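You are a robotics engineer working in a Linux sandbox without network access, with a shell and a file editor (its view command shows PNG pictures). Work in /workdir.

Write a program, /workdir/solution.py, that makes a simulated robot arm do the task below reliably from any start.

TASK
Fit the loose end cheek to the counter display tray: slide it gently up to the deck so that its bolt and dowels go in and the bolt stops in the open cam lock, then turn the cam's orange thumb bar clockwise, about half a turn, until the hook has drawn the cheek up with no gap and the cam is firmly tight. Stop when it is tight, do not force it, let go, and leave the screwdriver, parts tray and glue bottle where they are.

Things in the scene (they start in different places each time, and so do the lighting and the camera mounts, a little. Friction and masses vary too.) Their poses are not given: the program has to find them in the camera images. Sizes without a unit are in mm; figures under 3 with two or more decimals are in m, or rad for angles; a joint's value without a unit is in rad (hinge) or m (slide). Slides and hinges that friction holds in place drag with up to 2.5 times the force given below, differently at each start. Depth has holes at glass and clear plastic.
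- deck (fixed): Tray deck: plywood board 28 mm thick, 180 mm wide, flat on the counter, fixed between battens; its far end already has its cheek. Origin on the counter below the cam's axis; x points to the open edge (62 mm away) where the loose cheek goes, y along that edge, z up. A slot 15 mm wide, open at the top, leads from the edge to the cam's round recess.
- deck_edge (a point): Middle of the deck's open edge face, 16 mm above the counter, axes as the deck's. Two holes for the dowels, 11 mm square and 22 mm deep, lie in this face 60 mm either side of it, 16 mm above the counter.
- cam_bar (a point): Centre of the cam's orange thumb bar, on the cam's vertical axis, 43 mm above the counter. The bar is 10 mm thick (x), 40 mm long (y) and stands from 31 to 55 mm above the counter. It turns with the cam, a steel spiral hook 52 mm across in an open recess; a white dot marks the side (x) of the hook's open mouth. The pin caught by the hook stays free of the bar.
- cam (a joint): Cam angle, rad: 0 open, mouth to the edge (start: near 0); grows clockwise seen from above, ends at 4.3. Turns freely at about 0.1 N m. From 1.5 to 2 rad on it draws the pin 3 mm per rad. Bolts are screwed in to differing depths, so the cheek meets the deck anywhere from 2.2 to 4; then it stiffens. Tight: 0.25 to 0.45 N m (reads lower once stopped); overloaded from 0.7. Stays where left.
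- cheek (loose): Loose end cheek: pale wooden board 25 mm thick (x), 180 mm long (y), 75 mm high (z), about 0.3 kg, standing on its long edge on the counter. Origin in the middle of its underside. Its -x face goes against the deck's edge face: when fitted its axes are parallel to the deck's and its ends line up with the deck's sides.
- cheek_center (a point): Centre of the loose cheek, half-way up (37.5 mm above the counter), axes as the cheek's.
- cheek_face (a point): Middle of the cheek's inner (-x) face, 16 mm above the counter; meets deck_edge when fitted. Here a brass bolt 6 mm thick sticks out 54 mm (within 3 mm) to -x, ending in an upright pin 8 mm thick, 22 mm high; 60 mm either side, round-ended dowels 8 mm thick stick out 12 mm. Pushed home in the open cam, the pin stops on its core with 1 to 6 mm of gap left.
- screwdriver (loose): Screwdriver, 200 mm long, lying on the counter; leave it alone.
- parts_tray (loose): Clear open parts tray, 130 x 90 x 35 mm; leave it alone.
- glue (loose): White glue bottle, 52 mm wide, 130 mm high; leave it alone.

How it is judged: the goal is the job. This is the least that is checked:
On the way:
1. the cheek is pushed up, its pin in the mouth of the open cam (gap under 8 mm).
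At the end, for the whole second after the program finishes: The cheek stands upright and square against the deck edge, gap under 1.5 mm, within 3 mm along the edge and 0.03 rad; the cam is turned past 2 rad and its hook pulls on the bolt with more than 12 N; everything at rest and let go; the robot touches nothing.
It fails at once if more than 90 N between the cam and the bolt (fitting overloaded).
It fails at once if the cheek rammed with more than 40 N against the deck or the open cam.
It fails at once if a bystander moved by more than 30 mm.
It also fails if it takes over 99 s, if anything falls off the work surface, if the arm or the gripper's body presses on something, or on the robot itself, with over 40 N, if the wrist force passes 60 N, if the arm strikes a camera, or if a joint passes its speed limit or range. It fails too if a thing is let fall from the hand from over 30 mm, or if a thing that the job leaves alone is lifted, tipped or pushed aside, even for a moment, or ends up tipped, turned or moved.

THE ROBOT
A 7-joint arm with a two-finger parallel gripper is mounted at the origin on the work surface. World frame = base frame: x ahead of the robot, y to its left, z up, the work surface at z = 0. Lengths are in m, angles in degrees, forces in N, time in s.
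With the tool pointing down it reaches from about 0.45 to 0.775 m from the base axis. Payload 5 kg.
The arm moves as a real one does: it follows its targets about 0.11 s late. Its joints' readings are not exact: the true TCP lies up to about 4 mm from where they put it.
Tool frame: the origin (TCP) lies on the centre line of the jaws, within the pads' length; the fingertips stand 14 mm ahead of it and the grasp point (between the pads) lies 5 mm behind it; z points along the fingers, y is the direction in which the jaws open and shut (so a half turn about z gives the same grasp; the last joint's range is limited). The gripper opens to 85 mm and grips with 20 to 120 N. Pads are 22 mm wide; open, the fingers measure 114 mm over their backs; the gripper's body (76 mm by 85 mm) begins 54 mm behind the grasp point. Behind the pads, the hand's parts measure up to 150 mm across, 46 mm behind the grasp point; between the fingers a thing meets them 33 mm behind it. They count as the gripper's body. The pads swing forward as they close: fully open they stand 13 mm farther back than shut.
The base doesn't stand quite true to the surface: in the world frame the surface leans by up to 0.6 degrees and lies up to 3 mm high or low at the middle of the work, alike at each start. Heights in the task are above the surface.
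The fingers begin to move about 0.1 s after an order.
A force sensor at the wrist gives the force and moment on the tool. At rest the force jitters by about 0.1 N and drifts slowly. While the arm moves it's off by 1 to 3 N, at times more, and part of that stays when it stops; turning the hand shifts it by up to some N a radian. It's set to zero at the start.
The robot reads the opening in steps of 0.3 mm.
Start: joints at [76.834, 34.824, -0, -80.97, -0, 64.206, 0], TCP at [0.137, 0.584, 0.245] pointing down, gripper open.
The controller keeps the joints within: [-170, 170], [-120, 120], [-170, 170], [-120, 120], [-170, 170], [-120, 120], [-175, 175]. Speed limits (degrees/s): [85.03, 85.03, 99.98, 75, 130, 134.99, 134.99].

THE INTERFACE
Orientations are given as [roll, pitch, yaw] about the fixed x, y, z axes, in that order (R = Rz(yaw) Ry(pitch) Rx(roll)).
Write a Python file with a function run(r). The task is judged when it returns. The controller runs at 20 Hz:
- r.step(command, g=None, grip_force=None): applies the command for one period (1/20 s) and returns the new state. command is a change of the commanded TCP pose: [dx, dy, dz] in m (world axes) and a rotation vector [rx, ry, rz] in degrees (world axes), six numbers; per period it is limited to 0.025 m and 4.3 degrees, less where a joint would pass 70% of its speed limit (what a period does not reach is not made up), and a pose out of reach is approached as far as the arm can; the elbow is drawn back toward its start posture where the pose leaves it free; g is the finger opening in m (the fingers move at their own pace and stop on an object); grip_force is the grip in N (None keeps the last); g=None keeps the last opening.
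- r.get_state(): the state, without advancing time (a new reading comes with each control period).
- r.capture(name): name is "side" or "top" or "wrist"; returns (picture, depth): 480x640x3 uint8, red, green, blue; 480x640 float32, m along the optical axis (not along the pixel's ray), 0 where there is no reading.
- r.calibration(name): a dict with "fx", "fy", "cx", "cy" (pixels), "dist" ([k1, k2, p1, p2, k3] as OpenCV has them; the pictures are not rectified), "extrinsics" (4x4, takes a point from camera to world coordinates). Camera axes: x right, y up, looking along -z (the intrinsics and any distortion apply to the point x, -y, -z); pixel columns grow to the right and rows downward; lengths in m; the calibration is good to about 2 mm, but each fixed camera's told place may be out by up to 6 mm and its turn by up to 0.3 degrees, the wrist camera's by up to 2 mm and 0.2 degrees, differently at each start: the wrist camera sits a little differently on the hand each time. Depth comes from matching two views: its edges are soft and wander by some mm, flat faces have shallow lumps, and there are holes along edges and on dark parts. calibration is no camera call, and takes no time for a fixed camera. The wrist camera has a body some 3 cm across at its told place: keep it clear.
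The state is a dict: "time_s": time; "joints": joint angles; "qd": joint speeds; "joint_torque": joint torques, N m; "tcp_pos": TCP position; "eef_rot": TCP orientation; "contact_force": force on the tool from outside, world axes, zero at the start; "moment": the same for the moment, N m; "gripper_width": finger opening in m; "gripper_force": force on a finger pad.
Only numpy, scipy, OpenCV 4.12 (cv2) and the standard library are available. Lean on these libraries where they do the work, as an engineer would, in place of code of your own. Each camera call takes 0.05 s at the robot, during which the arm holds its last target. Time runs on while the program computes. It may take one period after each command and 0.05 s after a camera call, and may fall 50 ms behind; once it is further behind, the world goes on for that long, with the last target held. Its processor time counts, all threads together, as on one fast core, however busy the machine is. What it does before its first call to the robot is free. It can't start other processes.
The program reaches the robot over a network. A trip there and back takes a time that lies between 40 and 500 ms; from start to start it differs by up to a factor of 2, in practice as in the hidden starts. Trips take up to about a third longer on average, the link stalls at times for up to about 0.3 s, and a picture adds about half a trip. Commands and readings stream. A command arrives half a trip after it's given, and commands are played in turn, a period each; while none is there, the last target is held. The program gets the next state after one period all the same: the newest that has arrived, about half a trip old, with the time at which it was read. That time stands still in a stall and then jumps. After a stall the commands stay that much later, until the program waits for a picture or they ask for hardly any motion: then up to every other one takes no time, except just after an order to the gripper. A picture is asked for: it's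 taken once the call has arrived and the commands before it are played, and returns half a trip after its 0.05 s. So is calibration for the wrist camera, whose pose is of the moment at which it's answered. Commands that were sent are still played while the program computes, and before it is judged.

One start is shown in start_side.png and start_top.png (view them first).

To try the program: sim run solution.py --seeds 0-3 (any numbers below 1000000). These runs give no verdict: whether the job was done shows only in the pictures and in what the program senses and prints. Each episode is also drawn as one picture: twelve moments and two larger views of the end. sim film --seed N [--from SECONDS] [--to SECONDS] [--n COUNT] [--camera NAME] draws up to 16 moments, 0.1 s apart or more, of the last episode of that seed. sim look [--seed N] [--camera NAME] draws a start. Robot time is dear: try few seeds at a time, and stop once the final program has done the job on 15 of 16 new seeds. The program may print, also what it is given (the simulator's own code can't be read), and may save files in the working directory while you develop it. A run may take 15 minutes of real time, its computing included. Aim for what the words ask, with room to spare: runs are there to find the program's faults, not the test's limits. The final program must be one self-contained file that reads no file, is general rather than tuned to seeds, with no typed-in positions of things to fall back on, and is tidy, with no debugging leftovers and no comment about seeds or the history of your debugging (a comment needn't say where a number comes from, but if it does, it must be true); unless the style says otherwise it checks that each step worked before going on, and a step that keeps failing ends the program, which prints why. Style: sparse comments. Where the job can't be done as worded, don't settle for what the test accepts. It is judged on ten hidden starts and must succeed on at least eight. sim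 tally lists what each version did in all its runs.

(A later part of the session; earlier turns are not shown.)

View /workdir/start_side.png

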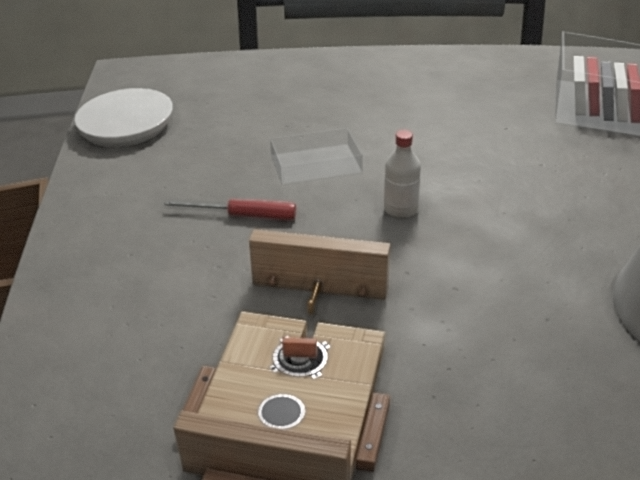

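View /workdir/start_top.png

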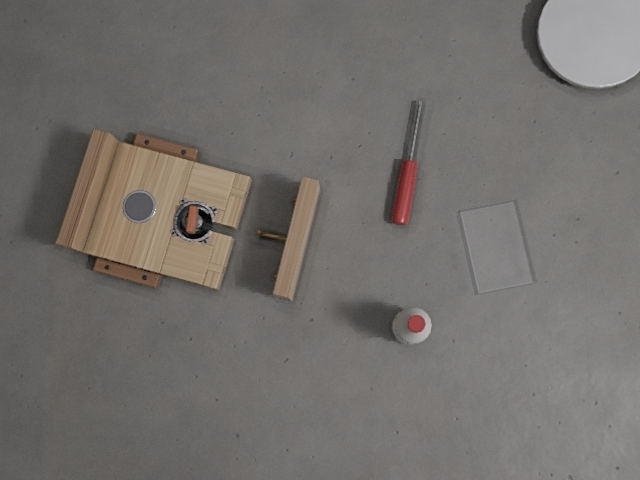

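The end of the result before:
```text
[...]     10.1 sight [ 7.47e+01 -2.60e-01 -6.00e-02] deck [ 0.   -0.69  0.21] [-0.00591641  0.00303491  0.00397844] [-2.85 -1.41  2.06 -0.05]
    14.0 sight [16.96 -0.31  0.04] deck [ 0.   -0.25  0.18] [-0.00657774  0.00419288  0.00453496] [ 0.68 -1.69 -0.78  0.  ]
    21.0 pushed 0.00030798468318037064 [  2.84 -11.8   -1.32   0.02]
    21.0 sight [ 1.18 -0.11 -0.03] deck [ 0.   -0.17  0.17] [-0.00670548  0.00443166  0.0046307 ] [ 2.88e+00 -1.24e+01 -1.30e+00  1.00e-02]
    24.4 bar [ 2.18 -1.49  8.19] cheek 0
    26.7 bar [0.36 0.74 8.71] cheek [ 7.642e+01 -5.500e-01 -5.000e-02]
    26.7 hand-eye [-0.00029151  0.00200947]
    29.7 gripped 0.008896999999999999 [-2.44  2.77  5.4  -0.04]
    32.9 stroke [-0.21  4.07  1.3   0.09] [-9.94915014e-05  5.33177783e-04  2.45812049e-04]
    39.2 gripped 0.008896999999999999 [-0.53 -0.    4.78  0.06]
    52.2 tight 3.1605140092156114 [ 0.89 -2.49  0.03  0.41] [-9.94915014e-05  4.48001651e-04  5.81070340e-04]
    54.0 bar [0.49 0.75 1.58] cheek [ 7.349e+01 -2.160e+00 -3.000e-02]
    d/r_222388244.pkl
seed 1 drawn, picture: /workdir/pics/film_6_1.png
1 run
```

```bash
cd /workdir; cat > pl.py <<'E'
import pickle,sys,numpy as np,cv2
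log,pics=pickle.load(open(sys.argv[1],'rb'))
t0,t1=(float(sys.argv[2]),float(sys.argv[3])) if len(sys.argv)>2 else (0,99)
t=np.array([l[2]['time_s'] for l in log]);k=(t>=t0)&(t<=t1)
F=np.array([l[2]['contact_force'] for l in log]);M=np.array([l[2]['moment'] for l in log])
P=np.array([l[2]['tcp_pos'] for l in log]);C=np.cumsum([l[0] for l in log],0)
Y=np.degrees(np.unwrap(np.radians([l[2]['eef_rot'][2] for l in log])))
rows=[('F',F),('M',M),('lag mm',np.clip((P[0]+C[:,:3]-P)*1000,-2,2)),('yaw',Y[:,None]),('yawlag',np.clip(Y[0]+C[:,5]-Y,-5,5)[:,None]),('grip',np.array([[l[2]['gripper_width']*1000,l[2]['gripper_force']] for l in log]))]
W,H=1700,220;out=[]
for n,A in rows:
    im=np.full((H,W,3),255,np.uint8);a=A[k];lo,hi=a.min(),a.max()+1e-6;tt=t[k]
    X=lambda x:(60+(x-tt[0])/(tt[-1]-tt[0])*(W-70)).astype(int);Yy=lambda y:(H-10-(y-lo)/(hi-lo)*(H-20)).astype(int)
    for g in np.arange(np.ceil(tt[0]),tt[-1],2): x=int(X(g));cv2.line(im,(x,0),(x,H),(225,)*3);cv2.putText(im,'%d'%g,(x,H-2),0,.35,(0,0,0))
    for g in np.linspace(lo,hi,6): y=int(Yy(g));cv2.line(im,(60,y),(W,y),(225,)*3);cv2.putText(im,'%.2f'%g,(0,y+4),0,.4,(0,0,0))
    for j in range(a.shape[1]): cv2.polylines(im,[np.c_[X(tt),Yy(a[:,j])].astype(np.int32)],False,[(0,0,220),(0,160,0),(220,0,0)][j])
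    cv2.putText(im,n,(70,15),0,.5,(0,0,0));out.append(im)
cv2.imwrite('pl.png',np.vstack(out))
ims=[p[1][0][...,::-1] for p in pics if p[0]=='wrist'][-9:];ims+=[ims[0]*0]*(-len(ims)%3)
cv2.imwrite('m.png',np.vstack([np.hstack(ims[i:i+3]) for i in range(0,len(ims),3)]))
E
python3 pl.py d/r_222388244.pkl 6 56
```

View /workdir/pl.png

View /workdir/m.png

View /workdir/pics/film_6_1.png

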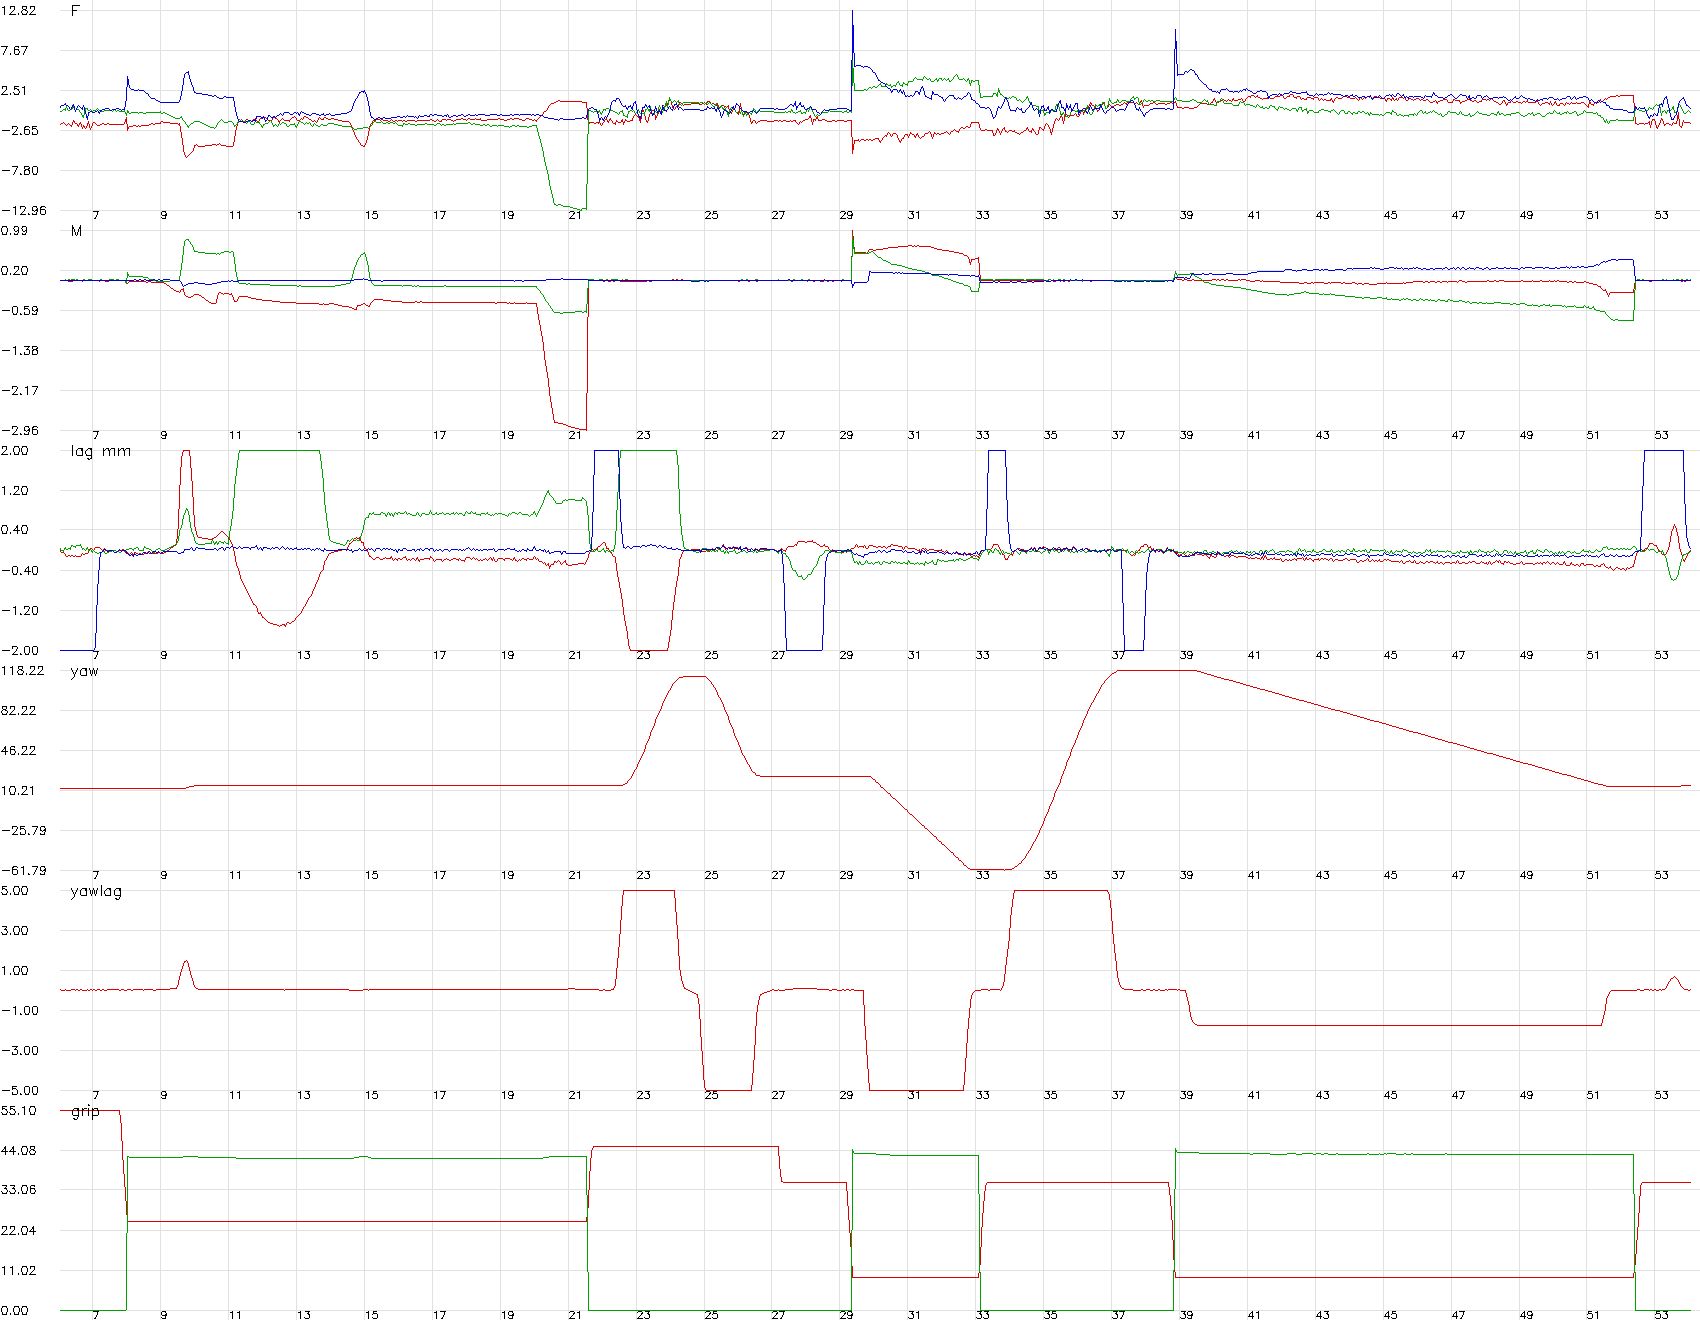

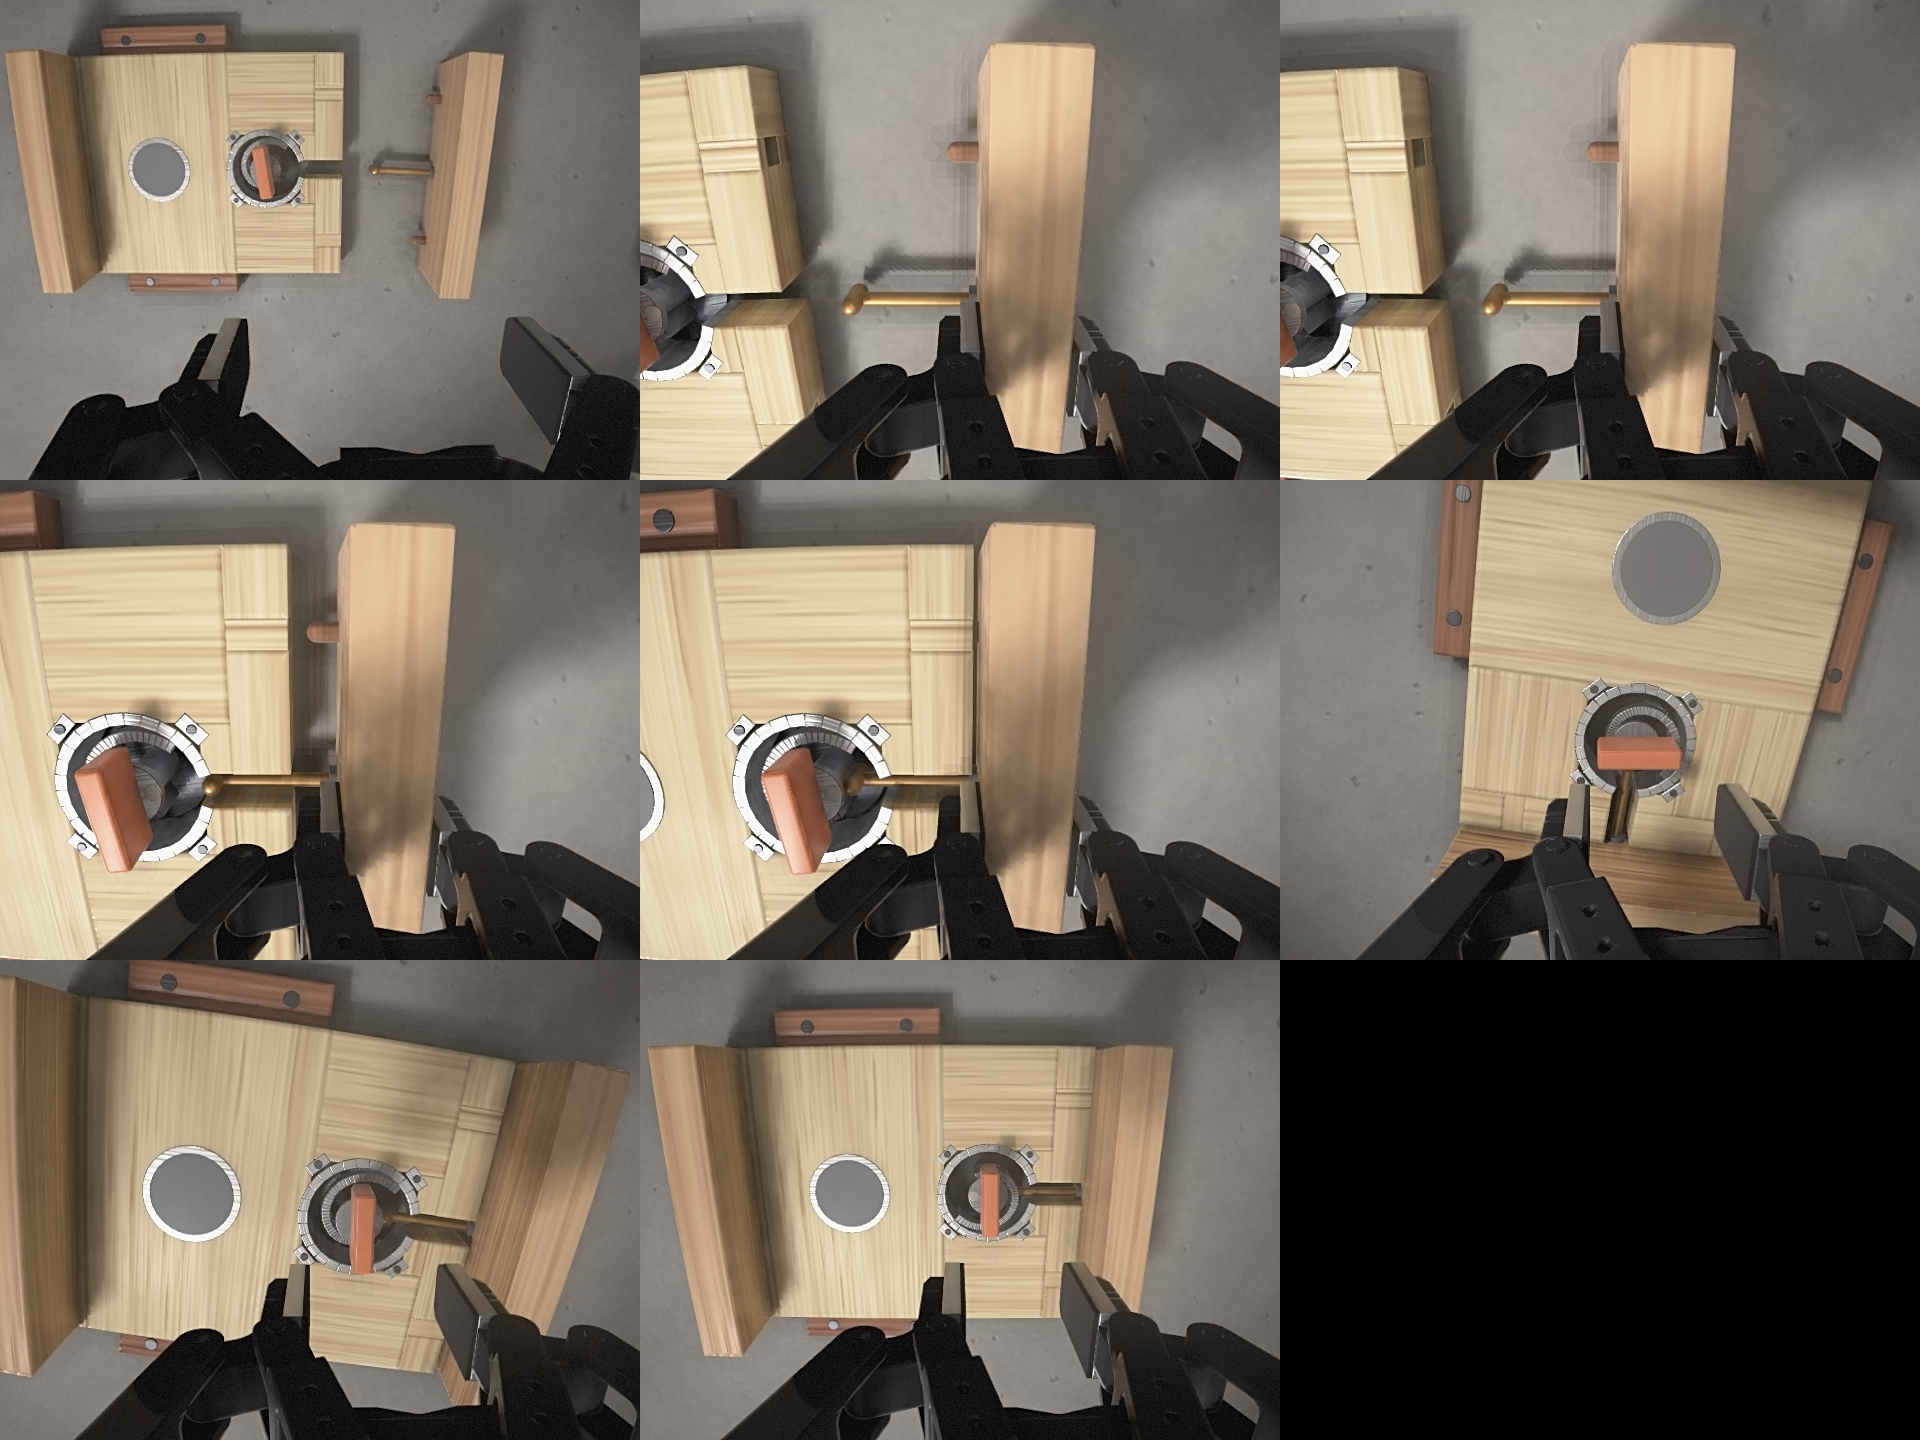

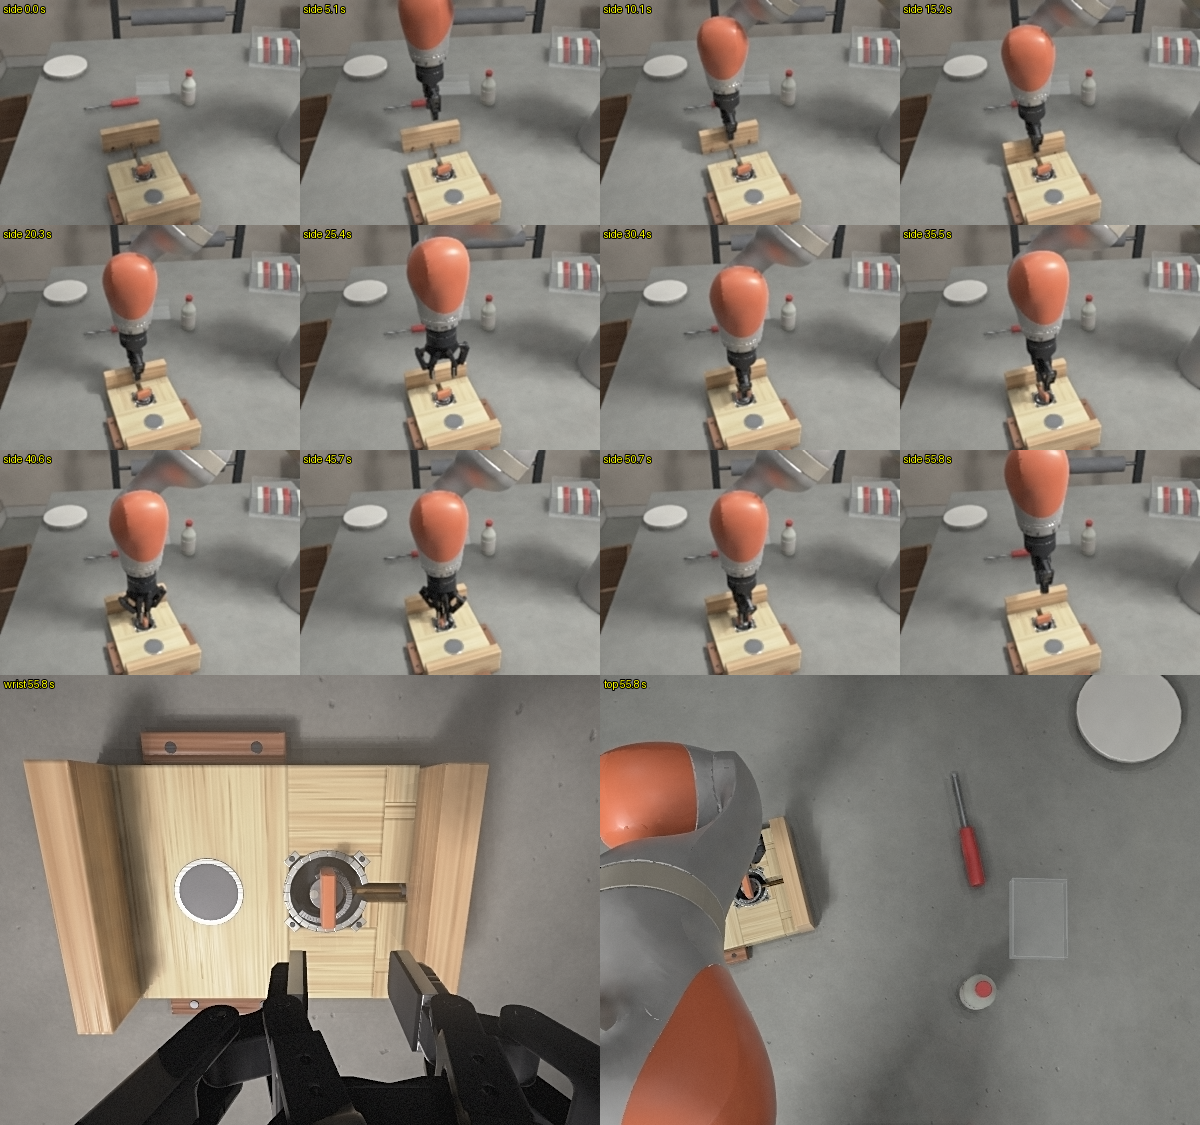

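```bash
cd /workdir; cat > tq.py <<'E'
import pickle,sys,numpy as np
np.set_printoptions(precision=3,suppress=True,linewidth=200)
log,pics=pickle.load(open(sys.argv[1],'rb'))
a,b,n=float(sys.argv[2]),float(sys.argv[3]),int(sys.argv[4])
for l in log[::n]:
    s=l[2]
    if a<=s['time_s']<=b: print('%.2f yaw %.2f'%(s['time_s'],s['eef_rot'][2]),s['contact_force'].round(1),s['moment'],'%.3f'%s['joint_torque'][6],'j7 %.0f'%s['joints'][6])
E
python3 tq.py d/r_222388244.pkl 28.8 34 5; echo;python3 tq.py d/r_222388244.pkl 38 50.4 8; python3 tq.py d/r_222388244.pkl 50.4 52.6 1
```

```text
29.03 yaw 22.73 [-1.5 -0.2  0.1] [-0.016  0.003  0.   ] -0.024 j7 -16
29.28 yaw 22.73 [-1.4 -0.2 -0.1] [-0.01   0.005 -0.004] -0.000 j7 -16
29.53 yaw 22.74 [-3.9  2.5  5.6] [ 0.544  0.532 -0.042] -0.050 j7 -16
29.78 yaw 22.73 [-3.9  2.5  5.6] [ 0.538  0.529 -0.041] -0.055 j7 -15
30.03 yaw 18.57 [-3.8  2.9  4.6] [0.594 0.517 0.16 ] 0.185 j7 -12
30.28 yaw 11.45 [-3.6  3.   3.3] [0.621 0.396 0.153] 0.099 j7 -6
30.53 yaw 4.30 [-3.4  2.9  2.2] [0.646 0.32  0.15 ] 0.102 j7 0
30.78 yaw -2.87 [-4.3  3.1  2.6] [0.661 0.286 0.143] 0.110 j7 6
31.03 yaw -10.03 [-3.6  3.6  1.7] [0.679 0.239 0.143] 0.098 j7 12
31.28 yaw -17.19 [-3.1  3.9  2.3] [0.679 0.197 0.134] 0.117 j7 19
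31.53 yaw -24.35 [-3.1  4.2  1.7] [0.664 0.162 0.131] 0.073 j7 25
31.78 yaw -31.52 [-3.   3.7  2. ] [0.634 0.102 0.121] 0.110 j7 32
32.03 yaw -38.68 [-3.1  3.7  1.5] [0.598 0.054 0.109] 0.096 j7 38
32.28 yaw -45.84 [-2.8  3.8  1.8] [0.568 0.003 0.11 ] 0.027 j7 45
32.53 yaw -53.01 [-2.5  3.8  1.4] [ 0.529 -0.06   0.102] 0.096 j7 51
32.78 yaw -60.16 [-2.3  4.   2.1] [ 0.445 -0.121  0.086] -0.982 j7 58
33.03 yaw -61.76 [-1.7  3.7  0.7] [ 0.425 -0.222  0.082] 0.083 j7 60
33.28 yaw -61.79 [-2.6  1.7  0.2] [ 0.001  0.01  -0.036] -0.043 j7 61
33.53 yaw -61.78 [-3.4  2.  -1.2] [-0.004  0.006 -0.032] 0.048 j7 62
33.78 yaw -61.79 [-2.5  1.8  0.5] [-0.001  0.013 -0.036] -0.055 j7 63

38.13 yaw 118.22 [ 0.8  1.  -0. ] [-0.005 -0.01  -0.011] 0.036 j7 -95
38.53 yaw 118.21 [0.8 1.1 0.1] [-0.002 -0.008 -0.015] 0.051 j7 -97
38.93 yaw 118.22 [0.3 1.1 4.4] [0.013 0.074 0.048] 0.038 j7 -99
39.33 yaw 118.21 [0.1 1.2 5.2] [0.003 0.127 0.062] 0.394 j7 -100
39.73 yaw 115.26 [0.7 1.3 3.2] [ 0.002 -0.034  0.123] 0.070 j7 -99
40.13 yaw 111.82 [0.9 1.  2.4] [ 0.009 -0.098  0.109] 0.114 j7 -97
40.53 yaw 108.39 [1.1 0.8 2.3] [-0.    -0.129  0.132] 0.159 j7 -95
40.93 yaw 104.95 [1.2 0.5 2.4] [ 0.007 -0.163  0.118] 0.133 j7 -93
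41.33 yaw 101.52 [1.5 0.5 2.4] [-0.012 -0.219  0.169] 0.094 j7 -90
41.73 yaw 98.07 [1.4 0.4 1.9] [-0.031 -0.266  0.171] 0.132 j7 -88
42.13 yaw 94.64 [1.5 0.2 2.1] [-0.034 -0.289  0.204] 0.195 j7 -85
42.53 yaw 91.20 [1.7 0.2 2.1] [-0.055 -0.255  0.187] 0.201 j7 -82
42.93 yaw 87.76 [ 1.3 -0.2  1.7] [-0.055 -0.258  0.207] 0.197 j7 -79
43.33 yaw 84.32 [ 1.2 -0.1  1.9] [-0.056 -0.281  0.215] 0.165 j7 -77
43.73 yaw 80.89 [ 1.5 -0.3  1.9] [-0.045 -0.3    0.208] 0.151 j7 -74
44.13 yaw 77.45 [ 1.4 -0.4  1.7] [-0.052 -0.327  0.242] 0.187 j7 -71
44.53 yaw 74.01 [ 1.7 -0.4  1.7] [-0.071 -0.345  0.232] 0.211 j7 -67
44.93 yaw 70.57 [ 1.5 -0.6  1.6] [-0.054 -0.347  0.22 ] 0.216 j7 -64
45.33 yaw 67.14 [ 1.2 -0.4  1.7] [-0.058 -0.374  0.231] 0.211 j7 -61
45.73 yaw 63.70 [ 1.3 -0.9  1.5] [-0.05  -0.381  0.212] 0.244 j7 -58
46.13 yaw 60.26 [ 1.3 -0.1  1.5] [-0.027 -0.383  0.216] 0.223 j7 -55
46.53 yaw 56.83 [ 1.1 -0.4  1.8] [-0.041 -0.414  0.229] 0.223 j7 -51
46.93 yaw 53.38 [ 0.9 -0.3  1.8] [-0.026 -0.388  0.218] 0.187 j7 -48
47.33 yaw 49.95 [ 1.1 -0.6  1.8] [-0.025 -0.415  0.245] 0.225 j7 -45
47.73 yaw 46.51 [ 1.  -0.3  1.5] [-0.031 -0.439  0.251] 0.224 j7 -41
48.13 yaw 43.08 [ 1.2 -0.7  1.5] [-0.026 -0.457  0.218] 0.191 j7 -38
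48.53 yaw 39.64 [ 1.1 -0.6  1.7] [-0.011 -0.462  0.227] 0.217 j7 -35
48.93 yaw 36.20 [ 1.  -0.4  1.4] [-0.02  -0.469  0.23 ] 0.197 j7 -31
49.33 yaw 32.76 [ 0.9 -0.6  1.2] [-0.026 -0.505  0.252] 0.265 j7 -28
49.73 yaw 29.32 [ 0.8 -0.9  1.4] [-0.023 -0.484  0.24 ] 0.235 j7 -25
50.13 yaw 25.89 [ 0.5 -0.5  1.4] [-0.012 -0.489  0.241] 0.219 j7 -21
50.43 yaw 23.30 [ 0.8 -0.3  1.7] [-0.038 -0.526  0.256] 0.239 j7 -19
50.48 yaw 22.88 [ 0.7 -0.5  1.6] [-0.031 -0.508  0.236] 0.227 j7 -18
50.53 yaw 22.45 [ 0.9 -0.5  1.3] [-0.02  -0.521  0.267] 0.213 j7 -18
50.58 yaw 22.02 [ 0.8 -0.4  1.5] [-0.034 -0.527  0.247] 0.151 j7 -17
50.63 yaw 21.59 [ 0.7 -0.3  1.7] [-0.027 -0.496  0.246] 0.237 j7 -17
50.68 yaw 21.16 [ 0.9 -0.5  1.2] [-0.036 -0.536  0.261] 0.248 j7 -17
50.73 yaw 20.73 [ 0.7 -0.8  1.4] [-0.04  -0.542  0.269] 0.282 j7 -16
50.78 yaw 20.30 [ 0.8 -0.7  1.5] [-0.045 -0.537  0.246] 0.241 j7 -16
50.83 yaw 19.87 [ 0.9 -0.5  1.5] [-0.046 -0.539  0.264] 0.198 j7 -15
50.88 yaw 19.44 [ 0.9 -0.4  1.7] [-0.047 -0.532  0.263] 0.245 j7 -15
50.93 yaw 19.01 [ 0.8 -0.2  1.7] [-0.032 -0.5    0.257] 0.228 j7 -14
50.98 yaw 18.59 [ 0.5 -0.4  1.5] [-0.048 -0.547  0.248] 0.238 j7 -14
51.03 yaw 18.15 [ 0.3 -0.4  1.4] [-0.037 -0.52   0.272] 0.241 j7 -14
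51.08 yaw 17.72 [ 1.  -0.4  1.1] [-0.055 -0.563  0.282] 0.294 j7 -13
51.13 yaw 17.29 [ 0.7 -0.3  1.3] [-0.068 -0.56   0.273] 0.263 j7 -13
51.18 yaw 16.86 [ 0.5 -0.5  1.1] [-0.09  -0.527  0.263] 0.273 j7 -12
51.23 yaw 16.43 [ 0.9 -0.5  0.9] [-0.083 -0.582  0.29 ] 0.241 j7 -12
51.28 yaw 16.01 [ 0.9 -0.3  0.8] [-0.092 -0.602  0.317] 0.266 j7 -12
51.33 yaw 15.58 [ 0.9 -0.8  1.2] [-0.115 -0.589  0.298] 0.320 j7 -11
51.38 yaw 15.15 [ 1.3 -0.8  0.9] [-0.131 -0.623  0.327] 0.312 j7 -11
51.43 yaw 14.72 [ 1.1 -1.   1. ] [-0.162 -0.625  0.343] 0.286 j7 -10
51.48 yaw 14.28 [ 1.2 -1.1  0.9] [-0.194 -0.625  0.367] 0.330 j7 -10
51.53 yaw 13.85 [ 1.4 -1.6  0.9] [-0.188 -0.635  0.342] 0.319 j7 -9
51.58 yaw 13.43 [ 1.3 -1.3  0.6] [-0.22  -0.666  0.367] 0.018 j7 -9
51.63 yaw 13.14 [ 1.5 -1.8  0.5] [-0.325 -0.708  0.391] 0.029 j7 -9
51.68 yaw 13.02 [ 1.7 -1.5  0.2] [-0.249 -0.745  0.395] 0.268 j7 -8
51.73 yaw 12.98 [ 1.7 -1.4  0.1] [-0.243 -0.781  0.403] 0.333 j7 -8
51.78 yaw 12.96 [ 1.7 -1.4  0.1] [-0.242 -0.786  0.404] 0.413 j7 -8
51.83 yaw 12.95 [ 1.7 -1.5  0. ] [-0.25  -0.783  0.411] 0.389 j7 -8
51.88 yaw 12.95 [ 1.8 -1.3  0. ] [-0.244 -0.782  0.397] 0.372 j7 -8
51.93 yaw 12.95 [ 1.7 -1.4 -0.1] [-0.245 -0.785  0.411] 0.399 j7 -8
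51.98 yaw 12.95 [ 1.8 -1.4 -0. ] [-0.242 -0.79   0.405] 0.412 j7 -8
52.03 yaw 12.95 [ 1.9 -1.4 -0.1] [-0.248 -0.787  0.408] 0.428 j7 -8
52.08 yaw 12.94 [ 1.8 -1.4 -0.2] [-0.245 -0.79   0.402] 0.393 j7 -8
52.13 yaw 12.95 [ 1.8 -1.4 -0.2] [-0.243 -0.789  0.402] 0.422 j7 -8
52.18 yaw 12.95 [ 1.8 -1.4 -0.2] [-0.247 -0.793  0.402] 0.383 j7 -8
52.23 yaw 12.94 [ 1.8 -1.5 -0.4] [-0.241 -0.794  0.403] 0.408 j7 -8
52.28 yaw 12.95 [ 1.8 -1.4 -0.4] [-0.243 -0.797  0.405] 0.439 j7 -7
52.33 yaw 12.95 [ 1.8 -1.4 -0.4] [-0.246 -0.798  0.406] 0.420 j7 -7
52.38 yaw 12.94 [ 1.8 -1.4 -0.4] [-0.247 -0.798  0.4  ] 0.432 j7 -7
52.43 yaw 12.93 [-1.8  0.1  0.4] [-0.003 -0.008 -0.003] -0.030 j7 -7
52.48 yaw 12.93 [-1.9 -0.1  0.1] [-0.006  0.012 -0.003] -0.023 j7 -7
52.53 yaw 12.93 [-1.8 -0.1  0.2] [-0.011  0.007 -0.005] -0.024 j7 -7
52.58 yaw 12.94 [-1.8 -0.2  0.1] [-0.012  0.004  0.001] 0.010 j7 -7
```

```bash
cd /workdir; sim run dev.py --seeds 2-5 | cut -c1-170
cat > cq.py <<'E'
import pickle,sys,numpy as np,cv2
W,H=1700,260;out=[]
for f in sys.argv[1:]:
    log,pics=pickle.load(open(f,'rb'))
    S=[l[2] for l in log]
    on=np.array([s['gripper_force']>15 and s['gripper_width']<.014 for s in S])
    Y=np.unwrap(np.radians([s['eef_rot'][2] for s in S]));M=np.array([s['moment'][2] for s in S])
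    a=np.cumsum(np.r_[0,-np.diff(Y)*on[1:]])
    im=np.full((H,W,3),255,np.uint8)
    for g in np.arange(0,.61,.1): y=int(H-20-g*400);cv2.line(im,(0,y),(W,y),(220,)*3);cv2.putText(im,'%.1f'%g,(0,y),0,.4,(0,0,0))
    for g in np.arange(0,4.5,.5): x=int(30+g*370);cv2.line(im,(x,0),(x,H),(220,)*3);cv2.putText(im,'%.1f'%g,(x,H-3),0,.4,(0,0,0))
    if on.any(): cv2.polylines(im,[np.c_[30+a[on]*370,H-20-M[on]*400].astype(np.int32)],False,(200,0,0))
    cv2.putText(im,f,(70,15),0,.5,(0,0,0));out.append(im)
cv2.imwrite('pl.png',np.vstack(out))
E
python3 cq.py $(ls -t d/r_* | head -5)
```

View /workdir/pl.png

```text
seed 2: ran (10.47 s, 0.06 s of it while the program computed)
  peaks (forces smoothed over 0.04 s; joint_speed as a share of its limit): {'wrist_N': 4.7, 'joint_speed': 0.37}
  printed:
    3.6 deck [ 527.41   62.38 -103.2 ] cheek [161.39  14.01 -11.25] bar [-0.52 -0.85 -4.18] [-0.00365156  0.00306427  0.00117654]
    8.1 gripped 0.024682 [-1.1  -0.81  3.12  0.1 ]
    Stopped: an outline is not where it was expected
    d/r_222449562.pkl
seed 3: ran (53.43 s, 0.12 s of it while the program computed)
  peaks (forces smoothed over 0.04 s; joint_speed as a share of its limit): {'wrist_N': 13.14, 'joint_speed': 0.5}
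  printed:
    3.6 deck [516.54  60.24 -87.64] cheek [144.33  -3.67  -8.52] bar [ 0.27 -0.12  6.16] [-0.00426517  0.0061609   0.00396611]
    8.2 gripped 0.024395 [-0.32 -0.43  2.06  0.01]
    8.9 sight [68.81 -3.72 -8.54] deck [ 0.   -0.65  0.09] [-0.00549269  0.00441039  0.00429533] [-0.02 -0.26  0.61  0.01]
    10.2 sight [ 7.207e+01 -6.000e-02  1.000e-02] deck [ 0.   -0.88  0.2 ] [-0.00628587  0.00436857  0.00471374] [-0.25  0.8   0.09 -0.07]
    14.0 sight [17.04 -0.48  0.  ] deck [ 0.   -0.38  0.11] [-0.00620619  0.00510432  0.0048023 ] [ 0.16 -1.13 -0.81  0.02]
    21.0 pushed 0.00023700889762222344 [  0.17 -12.07   0.04   0.06]
    21.0 sight [ 1.13 -0.05  0.  ] deck [ 0.   -0.32  0.11] [-0.00597279  0.00536895  0.00469335] [  0.13 -12.62   0.15   0.05]
    24.3 bar [ 0.05 -1.14  6.55] cheek 0
    26.5 bar [0.84 0.99 8.17] cheek [75.14 -0.8  -0.  ]
    26.5 hand-eye [0.00142994 0.00073306]
    29.4 gripped 0.008896999999999999 [-2.09  4.83  5.71  0.09]
    32.5 stroke [-0.43  1.74  1.08  0.14] [-2.71470343e-05  4.21827770e-04  2.66143089e-04]
    38.7 gripped 0.008896999999999999 [-1.74 -0.39  6.41 -0.01]
    49.9 tight 2.8748950265736406 [ 0.04 -2.11  0.65  0.37] [-3.55942736e-05  4.20613787e-04  7.16376539e-04]
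    51.8 bar [ 0.47  0.77 16.8 ] cheek [73.63 -2.27  0.1 ]
    d/r_222481988.pkl
seed 4: ran (10.48 s, 0.07 s of it while the program computed)
  peaks (forces smoothed over 0.04 s; joint_speed as a share of its limit): {'wrist_N': 2.63, 'joint_speed': 0.36}
  printed:
    3.6 deck [ 576.78   73.22 -103.35] cheek [160.95  -7.13  -8.05] bar [-0.36 -0.51 -1.15] [-0.00410534  0.00548814  0.00187042]
    8.1 gripped 0.024682 [ 0.08 -0.11  0.19  0.06]
    Stopped: an outline is not where it was expected
    d/r_222448460.pkl
seed 5: ran (34.6 s, 0.07 s of it while the program computed)
  peaks (forces smoothed over 0.04 s; joint_speed as a share of its limit): {'wrist_N': 29.85, 'joint_speed': 0.49}
  printed:
    3.6 deck [568.23  87.12 -97.08] cheek [143.7   -6.79 -11.41] bar [-1.04 -0.52 -9.2 ] [-0.00315667  0.00406464 -0.00087656]
    8.1 gripped 0.024682 [-0.56 -0.59  2.37  0.03]
    8.8 sight [ 68.96  -6.91 -11.48] deck [ 0.   -0.39  0.19] [-0.00428686  0.00281103  0.00069458] [-0.06 -0.71  0.7   0.04]
    10.3 sight [ 7.204e+01 -7.000e-02 -3.000e-02] deck [ 0.   -0.49  0.22] [-0.0045883   0.00248463  0.00081125] [-0.55  0.54 -0.52 -0.06]
    14.1 sight [17.   -0.32 -0.  ] deck [ 0.   -0.18  0.21] [-0.00548313  0.00429581  0.00167698] [-0.25 -2.38  1.16  0.02]
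    19.7 pushed 0.004247639800922836 [ -1.87 -11.48   2.78   0.08]
    19.7 sight [ 5.11 -0.06  0.02] deck [ 0.   -0.11  0.23] [-0.00482188  0.00395714  0.001276  ] [ -1.97 -11.96   2.92   0.09]
    22.8 bar [-2.02 -1.41 -8.09] cheek 0
    24.9 bar [-0.04 -6.76 -5.87] cheek [8.137e+01 7.270e+00 1.000e-02]
    24.9 hand-eye [-0.00212539 -0.00343137]
    27.8 gripped 0.009184 [ -7.26 -25.46  13.76   0.03]
    Stopped: the arm does not reach its target
    d/r_222466090.pkl
seed 2 drawn, picture: /workdir/pics/film_10_2.png
seed 3 drawn, picture: /workdir/pics/film_10_3.png
seed 4 drawn, picture: /workdir/pics/film_10_4.png
seed 5 drawn, picture: /workdir/pics/film_10_5.png
4 run
```

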